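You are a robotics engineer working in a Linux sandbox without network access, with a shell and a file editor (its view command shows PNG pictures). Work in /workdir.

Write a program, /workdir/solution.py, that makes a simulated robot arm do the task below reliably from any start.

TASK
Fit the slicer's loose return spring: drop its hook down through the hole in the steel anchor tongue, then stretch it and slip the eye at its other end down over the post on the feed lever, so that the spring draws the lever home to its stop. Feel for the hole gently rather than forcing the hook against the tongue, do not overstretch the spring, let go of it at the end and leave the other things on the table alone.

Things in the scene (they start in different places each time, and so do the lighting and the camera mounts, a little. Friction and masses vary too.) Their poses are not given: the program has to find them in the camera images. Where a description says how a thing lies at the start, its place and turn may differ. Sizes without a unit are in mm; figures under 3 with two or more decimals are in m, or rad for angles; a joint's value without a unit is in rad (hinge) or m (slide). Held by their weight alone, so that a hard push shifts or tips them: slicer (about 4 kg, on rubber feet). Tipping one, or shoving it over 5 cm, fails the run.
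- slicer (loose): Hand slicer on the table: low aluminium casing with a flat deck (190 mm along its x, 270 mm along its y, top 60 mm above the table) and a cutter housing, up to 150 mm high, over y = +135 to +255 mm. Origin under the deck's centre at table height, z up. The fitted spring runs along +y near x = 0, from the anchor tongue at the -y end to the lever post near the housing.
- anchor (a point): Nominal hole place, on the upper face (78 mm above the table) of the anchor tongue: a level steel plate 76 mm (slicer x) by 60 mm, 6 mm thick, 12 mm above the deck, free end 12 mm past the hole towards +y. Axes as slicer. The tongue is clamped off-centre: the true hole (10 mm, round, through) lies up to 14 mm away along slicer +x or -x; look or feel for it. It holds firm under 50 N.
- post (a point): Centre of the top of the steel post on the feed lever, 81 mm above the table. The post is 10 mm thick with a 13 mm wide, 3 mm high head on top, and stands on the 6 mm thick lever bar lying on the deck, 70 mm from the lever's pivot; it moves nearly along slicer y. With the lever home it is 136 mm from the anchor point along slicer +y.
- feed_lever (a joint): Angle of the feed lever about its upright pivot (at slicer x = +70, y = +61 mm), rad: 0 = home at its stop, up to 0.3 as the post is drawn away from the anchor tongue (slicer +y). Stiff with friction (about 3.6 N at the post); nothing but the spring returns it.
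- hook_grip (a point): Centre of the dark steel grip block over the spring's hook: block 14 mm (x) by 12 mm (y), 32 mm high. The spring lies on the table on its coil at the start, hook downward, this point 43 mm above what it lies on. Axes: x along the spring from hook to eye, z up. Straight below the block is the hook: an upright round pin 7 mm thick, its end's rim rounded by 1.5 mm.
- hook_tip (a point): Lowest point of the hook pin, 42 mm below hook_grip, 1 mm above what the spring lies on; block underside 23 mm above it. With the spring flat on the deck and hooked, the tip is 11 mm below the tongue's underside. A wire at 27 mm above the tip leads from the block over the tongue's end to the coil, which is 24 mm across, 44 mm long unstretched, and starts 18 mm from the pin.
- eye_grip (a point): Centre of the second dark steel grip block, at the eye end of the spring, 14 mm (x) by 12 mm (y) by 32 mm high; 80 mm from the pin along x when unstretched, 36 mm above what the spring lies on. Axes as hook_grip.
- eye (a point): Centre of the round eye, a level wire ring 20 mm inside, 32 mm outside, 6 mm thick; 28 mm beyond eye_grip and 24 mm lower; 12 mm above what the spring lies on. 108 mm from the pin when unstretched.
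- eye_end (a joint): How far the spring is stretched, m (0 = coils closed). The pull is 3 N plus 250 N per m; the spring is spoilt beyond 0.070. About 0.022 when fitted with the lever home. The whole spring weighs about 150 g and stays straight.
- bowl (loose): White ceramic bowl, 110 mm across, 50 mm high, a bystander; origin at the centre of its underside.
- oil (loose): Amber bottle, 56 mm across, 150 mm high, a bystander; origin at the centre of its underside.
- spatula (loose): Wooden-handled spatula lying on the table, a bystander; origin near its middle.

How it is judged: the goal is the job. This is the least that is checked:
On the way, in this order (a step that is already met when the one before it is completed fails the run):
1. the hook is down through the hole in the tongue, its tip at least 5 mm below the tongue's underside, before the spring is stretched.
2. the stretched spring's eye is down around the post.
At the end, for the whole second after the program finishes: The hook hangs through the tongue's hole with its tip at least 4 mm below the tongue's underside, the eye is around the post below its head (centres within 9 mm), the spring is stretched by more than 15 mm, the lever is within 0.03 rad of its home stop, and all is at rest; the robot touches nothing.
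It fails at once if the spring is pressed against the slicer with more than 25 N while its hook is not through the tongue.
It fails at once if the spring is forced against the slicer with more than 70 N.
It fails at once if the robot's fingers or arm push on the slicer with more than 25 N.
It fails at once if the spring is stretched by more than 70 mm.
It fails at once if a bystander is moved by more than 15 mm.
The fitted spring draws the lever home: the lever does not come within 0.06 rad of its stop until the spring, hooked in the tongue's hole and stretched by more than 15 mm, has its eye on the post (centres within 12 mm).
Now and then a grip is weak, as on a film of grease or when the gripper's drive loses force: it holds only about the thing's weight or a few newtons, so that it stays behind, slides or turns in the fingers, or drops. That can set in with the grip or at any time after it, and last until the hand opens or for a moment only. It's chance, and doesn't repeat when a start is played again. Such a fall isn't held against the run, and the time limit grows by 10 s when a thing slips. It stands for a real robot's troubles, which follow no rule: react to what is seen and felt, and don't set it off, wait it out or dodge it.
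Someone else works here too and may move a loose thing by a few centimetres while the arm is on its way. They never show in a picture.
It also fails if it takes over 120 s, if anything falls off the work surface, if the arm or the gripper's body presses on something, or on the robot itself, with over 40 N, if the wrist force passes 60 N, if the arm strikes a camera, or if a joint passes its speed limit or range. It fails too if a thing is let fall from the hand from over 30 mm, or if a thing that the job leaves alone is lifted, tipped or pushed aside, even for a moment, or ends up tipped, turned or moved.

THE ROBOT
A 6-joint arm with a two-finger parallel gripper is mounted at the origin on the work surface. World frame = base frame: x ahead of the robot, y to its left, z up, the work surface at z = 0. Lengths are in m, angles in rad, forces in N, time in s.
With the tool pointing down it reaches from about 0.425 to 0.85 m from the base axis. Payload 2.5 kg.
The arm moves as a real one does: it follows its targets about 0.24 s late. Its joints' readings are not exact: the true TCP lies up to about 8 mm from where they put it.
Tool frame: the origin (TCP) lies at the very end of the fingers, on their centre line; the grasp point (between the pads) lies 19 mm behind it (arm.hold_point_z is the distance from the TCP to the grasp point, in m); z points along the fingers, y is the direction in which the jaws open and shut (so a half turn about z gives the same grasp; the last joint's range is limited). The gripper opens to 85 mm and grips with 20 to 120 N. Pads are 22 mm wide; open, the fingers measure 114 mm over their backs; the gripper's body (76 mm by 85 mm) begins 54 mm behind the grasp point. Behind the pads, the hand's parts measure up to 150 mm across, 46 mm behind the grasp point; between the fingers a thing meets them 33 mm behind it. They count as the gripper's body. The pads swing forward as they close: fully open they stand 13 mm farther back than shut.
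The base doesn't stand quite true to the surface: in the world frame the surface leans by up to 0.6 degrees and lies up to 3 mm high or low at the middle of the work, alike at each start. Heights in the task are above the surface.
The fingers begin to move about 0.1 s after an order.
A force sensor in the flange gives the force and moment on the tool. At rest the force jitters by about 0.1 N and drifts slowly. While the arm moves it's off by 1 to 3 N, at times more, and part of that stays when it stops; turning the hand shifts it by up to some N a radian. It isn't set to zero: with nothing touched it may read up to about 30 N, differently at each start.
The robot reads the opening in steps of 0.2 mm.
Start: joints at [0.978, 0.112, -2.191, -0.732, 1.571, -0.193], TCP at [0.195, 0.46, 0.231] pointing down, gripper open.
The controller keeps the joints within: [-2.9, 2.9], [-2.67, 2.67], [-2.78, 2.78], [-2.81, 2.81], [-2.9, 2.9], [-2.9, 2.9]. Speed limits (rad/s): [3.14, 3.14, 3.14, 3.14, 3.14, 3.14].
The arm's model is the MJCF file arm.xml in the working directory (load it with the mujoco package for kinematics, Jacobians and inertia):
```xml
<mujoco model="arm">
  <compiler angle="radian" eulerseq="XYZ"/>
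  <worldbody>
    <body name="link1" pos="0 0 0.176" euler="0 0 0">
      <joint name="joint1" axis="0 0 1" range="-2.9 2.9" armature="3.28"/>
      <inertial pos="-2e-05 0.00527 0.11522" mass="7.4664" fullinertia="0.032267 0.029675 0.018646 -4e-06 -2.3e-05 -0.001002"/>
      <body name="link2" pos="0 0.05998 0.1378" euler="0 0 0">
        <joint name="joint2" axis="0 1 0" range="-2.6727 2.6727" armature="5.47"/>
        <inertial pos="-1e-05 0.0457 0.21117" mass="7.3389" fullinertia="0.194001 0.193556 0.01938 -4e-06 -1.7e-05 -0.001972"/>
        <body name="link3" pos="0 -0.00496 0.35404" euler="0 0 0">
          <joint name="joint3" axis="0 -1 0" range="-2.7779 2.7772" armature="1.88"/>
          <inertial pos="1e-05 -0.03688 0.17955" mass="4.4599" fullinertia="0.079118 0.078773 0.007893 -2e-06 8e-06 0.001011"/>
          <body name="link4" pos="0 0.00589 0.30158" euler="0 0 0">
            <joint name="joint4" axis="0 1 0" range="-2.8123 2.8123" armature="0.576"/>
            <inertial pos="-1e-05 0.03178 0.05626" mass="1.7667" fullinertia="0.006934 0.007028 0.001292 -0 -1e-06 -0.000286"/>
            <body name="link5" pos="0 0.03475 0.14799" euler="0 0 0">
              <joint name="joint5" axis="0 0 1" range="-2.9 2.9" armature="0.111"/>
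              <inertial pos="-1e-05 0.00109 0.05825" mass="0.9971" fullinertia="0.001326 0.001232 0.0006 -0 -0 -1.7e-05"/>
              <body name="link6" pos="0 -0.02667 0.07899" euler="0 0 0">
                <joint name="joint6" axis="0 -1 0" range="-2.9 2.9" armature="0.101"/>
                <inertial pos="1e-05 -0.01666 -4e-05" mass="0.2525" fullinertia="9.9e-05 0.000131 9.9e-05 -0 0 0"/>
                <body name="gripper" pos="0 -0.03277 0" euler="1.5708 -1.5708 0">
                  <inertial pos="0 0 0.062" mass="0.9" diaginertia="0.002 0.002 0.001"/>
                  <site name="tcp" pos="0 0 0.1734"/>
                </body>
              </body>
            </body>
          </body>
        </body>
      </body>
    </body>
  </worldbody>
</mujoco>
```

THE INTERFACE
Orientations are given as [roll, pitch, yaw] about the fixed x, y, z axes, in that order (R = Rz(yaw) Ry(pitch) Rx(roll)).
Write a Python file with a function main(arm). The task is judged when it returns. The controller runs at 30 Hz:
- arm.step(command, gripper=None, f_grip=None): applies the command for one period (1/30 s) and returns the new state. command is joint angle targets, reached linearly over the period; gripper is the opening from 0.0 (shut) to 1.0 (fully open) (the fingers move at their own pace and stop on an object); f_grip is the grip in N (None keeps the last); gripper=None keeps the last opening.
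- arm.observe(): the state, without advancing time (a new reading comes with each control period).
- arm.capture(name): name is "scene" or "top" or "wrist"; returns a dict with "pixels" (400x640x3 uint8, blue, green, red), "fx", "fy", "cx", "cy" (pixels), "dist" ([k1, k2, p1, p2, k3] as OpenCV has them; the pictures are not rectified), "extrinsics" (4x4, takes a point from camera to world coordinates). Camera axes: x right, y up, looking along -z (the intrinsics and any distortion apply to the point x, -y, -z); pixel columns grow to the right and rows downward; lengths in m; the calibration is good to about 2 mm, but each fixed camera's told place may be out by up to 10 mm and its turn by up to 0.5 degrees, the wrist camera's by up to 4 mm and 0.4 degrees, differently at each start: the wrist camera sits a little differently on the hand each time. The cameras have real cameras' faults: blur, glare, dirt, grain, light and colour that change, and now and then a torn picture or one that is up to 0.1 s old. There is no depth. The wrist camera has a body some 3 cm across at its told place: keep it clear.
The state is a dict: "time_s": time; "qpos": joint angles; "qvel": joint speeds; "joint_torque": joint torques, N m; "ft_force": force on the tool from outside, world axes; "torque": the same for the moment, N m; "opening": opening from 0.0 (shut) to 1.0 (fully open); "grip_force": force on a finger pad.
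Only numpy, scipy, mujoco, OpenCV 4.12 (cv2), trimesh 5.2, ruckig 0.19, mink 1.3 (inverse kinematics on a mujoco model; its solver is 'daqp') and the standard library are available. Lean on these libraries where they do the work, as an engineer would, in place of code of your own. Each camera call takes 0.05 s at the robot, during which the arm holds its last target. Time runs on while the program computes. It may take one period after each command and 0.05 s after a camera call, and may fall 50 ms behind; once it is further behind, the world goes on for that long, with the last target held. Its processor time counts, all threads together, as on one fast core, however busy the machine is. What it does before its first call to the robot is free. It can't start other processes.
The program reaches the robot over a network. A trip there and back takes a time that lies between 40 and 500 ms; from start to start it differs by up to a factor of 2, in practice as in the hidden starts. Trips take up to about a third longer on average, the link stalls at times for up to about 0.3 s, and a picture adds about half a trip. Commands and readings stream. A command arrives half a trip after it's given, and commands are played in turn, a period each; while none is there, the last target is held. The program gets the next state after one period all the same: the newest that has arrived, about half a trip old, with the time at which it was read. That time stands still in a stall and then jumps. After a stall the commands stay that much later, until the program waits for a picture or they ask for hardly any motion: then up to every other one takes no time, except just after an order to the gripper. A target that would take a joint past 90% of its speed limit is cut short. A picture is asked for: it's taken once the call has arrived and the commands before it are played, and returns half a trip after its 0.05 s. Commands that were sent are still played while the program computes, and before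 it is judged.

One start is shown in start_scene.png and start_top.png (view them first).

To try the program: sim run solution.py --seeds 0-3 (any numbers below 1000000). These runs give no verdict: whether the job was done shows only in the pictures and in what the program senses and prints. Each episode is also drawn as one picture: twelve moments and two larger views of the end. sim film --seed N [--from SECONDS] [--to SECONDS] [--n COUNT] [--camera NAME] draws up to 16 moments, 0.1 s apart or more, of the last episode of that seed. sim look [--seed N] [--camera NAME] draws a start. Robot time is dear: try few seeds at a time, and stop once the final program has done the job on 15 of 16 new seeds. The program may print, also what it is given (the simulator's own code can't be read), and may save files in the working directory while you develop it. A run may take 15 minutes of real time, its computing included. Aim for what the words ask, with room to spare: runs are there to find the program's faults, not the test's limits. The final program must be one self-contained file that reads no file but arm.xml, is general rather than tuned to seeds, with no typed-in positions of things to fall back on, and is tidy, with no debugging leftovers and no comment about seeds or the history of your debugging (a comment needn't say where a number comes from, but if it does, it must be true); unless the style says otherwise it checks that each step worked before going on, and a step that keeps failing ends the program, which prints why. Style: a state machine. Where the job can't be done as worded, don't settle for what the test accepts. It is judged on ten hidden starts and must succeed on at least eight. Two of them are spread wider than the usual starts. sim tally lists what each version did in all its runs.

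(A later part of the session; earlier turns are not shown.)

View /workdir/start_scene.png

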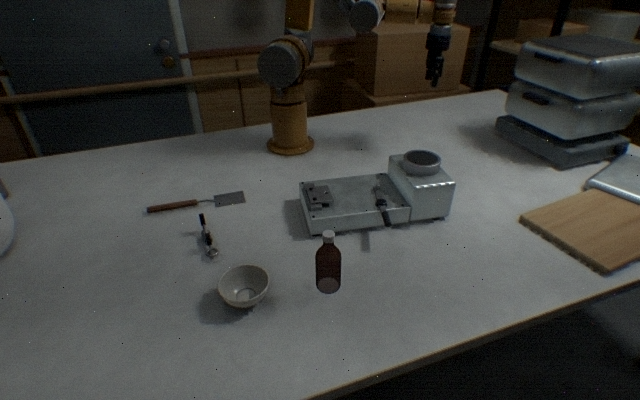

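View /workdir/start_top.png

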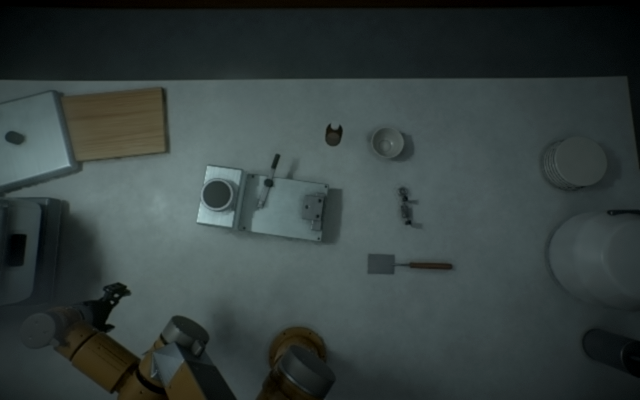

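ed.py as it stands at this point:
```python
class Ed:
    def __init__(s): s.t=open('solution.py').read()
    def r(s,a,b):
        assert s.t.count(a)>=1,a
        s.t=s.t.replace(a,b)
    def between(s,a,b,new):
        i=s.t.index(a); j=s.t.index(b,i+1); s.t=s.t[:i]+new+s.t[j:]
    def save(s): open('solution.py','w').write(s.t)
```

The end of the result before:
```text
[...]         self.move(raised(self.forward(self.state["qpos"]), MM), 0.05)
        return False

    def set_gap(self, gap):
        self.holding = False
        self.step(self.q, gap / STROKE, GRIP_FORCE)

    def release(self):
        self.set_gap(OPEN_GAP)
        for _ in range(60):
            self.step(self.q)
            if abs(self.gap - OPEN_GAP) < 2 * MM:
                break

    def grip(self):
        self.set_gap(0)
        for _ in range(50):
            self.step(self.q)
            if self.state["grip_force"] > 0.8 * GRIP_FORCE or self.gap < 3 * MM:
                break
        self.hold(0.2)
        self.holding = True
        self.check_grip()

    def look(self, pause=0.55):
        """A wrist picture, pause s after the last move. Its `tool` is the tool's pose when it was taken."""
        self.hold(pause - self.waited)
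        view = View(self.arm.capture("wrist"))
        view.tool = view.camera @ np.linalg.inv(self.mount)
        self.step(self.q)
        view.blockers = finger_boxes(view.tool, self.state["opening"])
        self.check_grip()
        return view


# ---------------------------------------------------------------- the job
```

```bash
cd /workdir; python - <<'E'
from ed import *
e=Ed()
e.r('''    from_side = np.concatenate([line("block", (x, 0, z), (x, 0, z + 32), 2, X) for x, z in ((-7, 24), (7, 24), (73, 17), (87, 17))]
                               + [line("coil", (18, 0, z), (62, 0, z), 3, Z) for z in (0, 24)])''','''    from_side = np.concatenate([
        *[line("block", (x, 0, z), (x, 0, z + 32), 2, X) for x, z in ((-7, 24), (7, 24), (73, 17), (87, 17))],
        *[line("coil", (18, 0, z), (62, 0, z), 3, Z) for z in (0, 24)]])''')
e.r('''    (_, bowl), = search(view, circle("rim", 50 * Z, 54, 60), np.zeros((0, 3)), 0,''','''    rim = circle("rim", 50 * Z, 54, 60)
    (_, bowl), = search(view, rim, np.zeros((0, 3)), 0,''')
e.r('''    trials = [type(thing)(thing.pose, np.where(np.arange(len(thing.joints)) == joint, value, thing.joints)) for value in values]''','''    """The thing with one joint at the value that best explains the named features."""
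    chosen = np.arange(len(thing.joints)) == joint
    trials = [type(thing)(thing.pose, np.where(chosen, value, thing.joints)) for value in values]''')
e.r('''        request.max_velocity, request.max_acceleration, request.max_jerk = [rate], [1.5 * rate / ramp], [5 * rate / ramp ** 2]''','''        request.max_velocity = [rate]
        request.max_acceleration = [1.5 * rate / ramp]
        request.max_jerk = [5 * rate / ramp ** 2]''')
e.r('''        sweep = 6 * (np.abs(np.diff(probes, axis=0)) / [1.2, 1.2, 1.2, 1.5, 1.5, 2.2]).max()''','''        sweep = 6 * (np.abs(np.diff(probes, axis=0)) / JOINT_SPEEDS).max()  # the time the busiest joint needs''')
e.r('GRIP_FORCE = 80\n','GRIP_FORCE = 80\nJOINT_SPEEDS = np.array([1.2, 1.2, 1.2, 1.5, 1.5, 2.2])\n')
e.r('''        spectra[k] = [fft.fft2(ndimage.gaussian_filter(m, 0.7).astype(np.complex64), (fast, fast)) for m in (direction, darkness)]''','''        spectra[k] = [fft.fft2(ndimage.gaussian_filter(m, 0.7).astype(np.complex64), (fast, fast))
                      for m in (direction, darkness)]''')
e.r('''        found.append((scores[k, row, col], frame([centre[0] + (col - cells) * cell, centre[1] + (row - cells) * cell, floor], yaws[k] * Z)))''','''        place = [centre[0] + (col - cells) * cell, centre[1] + (row - cells) * cell, floor]
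        found.append((scores[k, row, col], frame(place, yaws[k] * Z)))''')
e.r('''its origin within radius of centre."""''','''its origin within radius of centre, as (score, pose).

    Layer by layer, the model's edge directions and dark points are correlated with the picture as
    mapped to that height. Directions are doubled angles, so that an edge's polarity doesn't matter."""''')
e.r('''        line("end", (77, 5.6 * side, z), (83, 5.6 * side, z), 1, side * Y, light=DARK) for side, z in ((near, 17.4), (-near, 48.6))]))''','''        line("end", (77, 5.6 * side, z), (83, 5.6 * side, z), 1, side * Y, light=DARK)
        for side, z in ((near, 17.4), (-near, 48.6))]))''')
e.save()
E
awk 'length>125{print FILENAME": "FNR": "length}' solution.py; grep -n "print(" solution.py; sim run solution.py --seeds 100-107 | grep -v "s  \(survey\|inspect\|seek\|lift\|carry\|aim\|hook\|stretch\|seat\|ease\|withdraw\|verify\)$"
```

```text
solution.py: 1191: 126
816:        print(f"{self.robot.state['time_s']:5.1f} s  {text}")
seed 100: ran (48.69 s, 1.52 s of it while the program computed)
  peaks (forces smoothed over 0.04 s; joint_speed as a share of its limit): {'wrist_N': 13.42, 'joint_speed': 0.68}
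  printed:
      5.2 s    tongue +13.2 mm off centre, lever at 0.19 rad
      8.1 s  approach
     36.1 s    the spring pulls with 12.7 N
     47.0 s    lever -0.002 rad, stretch 22 mm, eye 5 mm off the post's centre, tip 10 mm below the tongue (match 0.78)
     47.0 s  done: the spring is fitted and the lever is home
seed 101: ran (49.59 s, 1.38 s of it while the program computed)
  peaks (forces smoothed over 0.04 s; joint_speed as a share of its limit): {'wrist_N': 13.87, 'joint_speed': 0.69}
  printed:
      4.8 s    tongue -5.9 mm off centre, lever at 0.22 rad
      7.9 s  approach
     37.0 s    the spring pulls with 13.0 N
     47.9 s    lever -0.011 rad, stretch 22 mm, eye 4 mm off the post's centre, tip 11 mm below the tongue (match 0.79)
     47.9 s  done: the spring is fitted and the lever is home
seed 102: ran (46.79 s, 1.41 s of it while the program computed)
  peaks (forces smoothed over 0.04 s; joint_speed as a share of its limit): {'wrist_N': 12.24, 'joint_speed': 0.32}; upsets: ['spring was moved 26 mm at 6.6 s']
  printed:
      4.4 s    tongue +5.4 mm off centre, lever at 0.15 rad
      7.5 s  approach
     35.1 s    the spring pulls with 11.7 N
     45.1 s    lever -0.011 rad, stretch 23 mm, eye 3 mm off the post's centre, tip 11 mm below the tongue (match 0.67)
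     45.1 s  done: the spring is fitted and the lever is home
seed 103: ran (48.53 s, 1.51 s of it while the program computed)
  peaks (forces smoothed over 0.04 s; joint_speed as a share of its limit): {'wrist_N': 12.48, 'joint_speed': 0.68}; upsets: ['spring was moved 18 mm at 7.0 s']
  printed:
      4.8 s    tongue +10.1 mm off centre, lever at 0.12 rad
      8.1 s  approach
     36.4 s    the spring pulls with 11.9 N
     46.8 s    lever 0.001 rad, stretch 22 mm, eye 5 mm off the post's centre, tip 10 mm below the tongue (match 0.78)
     46.8 s  done: the spring is fitted and the lever is home
seed 104: ran (69.09 s, 1.46 s of it while the program computed)
  peaks (forces smoothed over 0.04 s; joint_speed as a share of its limit): {'wrist_N': 14.35, 'joint_speed': 0.7}
  printed:
      4.6 s    tongue -3.8 mm off centre, lever at 0.19 rad
      7.8 s  approach
     19.3 s  set_down
     25.8 s  let_go
     27.3 s  approach
     56.5 s    the spring pulls with 12.8 N
     67.2 s    lever -0.007 rad, stretch 22 mm, eye 5 mm off the post's centre, tip 10 mm below the tongue (match 0.77)
     67.2 s  done: the spring is fitted and the lever is home
seed 105: ran (49.76 s, 1.59 s of it while the program computed)
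  peaks (forces smoothed over 0.04 s; joint_speed as a share of its limit): {'wrist_N': 12.27, 'joint_speed': 0.38}; upsets: ['spring was moved 29 mm at 9.4 s']
  printed:
      4.6 s    tongue -2.7 mm off centre, lever at 0.13 rad
      7.8 s  approach
     10.7 s    the spring is not where it was
     10.7 s  approach
     37.7 s    the spring pulls with 12.1 N
     48.0 s    lever 0.000 rad, stretch 21 mm, eye 5 mm off the post's centre, tip 10 mm below the tongue (match 0.60)
     48.0 s  done: the spring is fitted and the lever is home
seed 106: ran (46.52 s, 1.46 s of it while the program computed)
  peaks (forces smoothed over 0.04 s; joint_speed as a share of its limit): {'wrist_N': 12.44, 'joint_speed': 0.66}
  printed:
      4.7 s    tongue +13.1 mm off centre, lever at 0.13 rad
      7.7 s  approach
     34.7 s    the spring pulls with 11.8 N
     44.9 s    lever 0.002 rad, stretch 22 mm, eye 5 mm off the post's centre, tip 10 mm below the tongue (match 0.72)
     44.9 s  done: the spring is fitted and the lever is home
seed 107: ran (42.85 s, 1.55 s of it while the program computed)
  peaks (forces smoothed over 0.04 s; joint_speed as a share of its limit): {'wrist_N': 12.31, 'joint_speed': 0.29}
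  printed:
      4.6 s    tongue -0.2 mm off centre, lever at 0.11 rad
      7.2 s  approach
     31.9 s    the spring pulls with 11.6 N
     41.3 s    lever -0.006 rad, stretch 21 mm, eye 5 mm off the post's centre, tip 11 mm below the tongue (match 0.85)
     41.3 s  done: the spring is fitted and the lever is home
seed 100 drawn, picture: /workdir/pics/film_30_100.png
seed 101 drawn, picture: /workdir/pics/film_30_101.png
seed 102 drawn, picture: /workdir/pics/film_30_102.png
seed 103 drawn, picture: /workdir/pics/film_30_103.png
seed 104 drawn, picture: /workdir/pics/film_30_104.png
seed 105 drawn, picture: /workdir/pics/film_30_105.png
seed 106 drawn, picture: /workdir/pics/film_30_106.png
seed 107 drawn, picture: /workdir/pics/film_30_107.png
8 run
```

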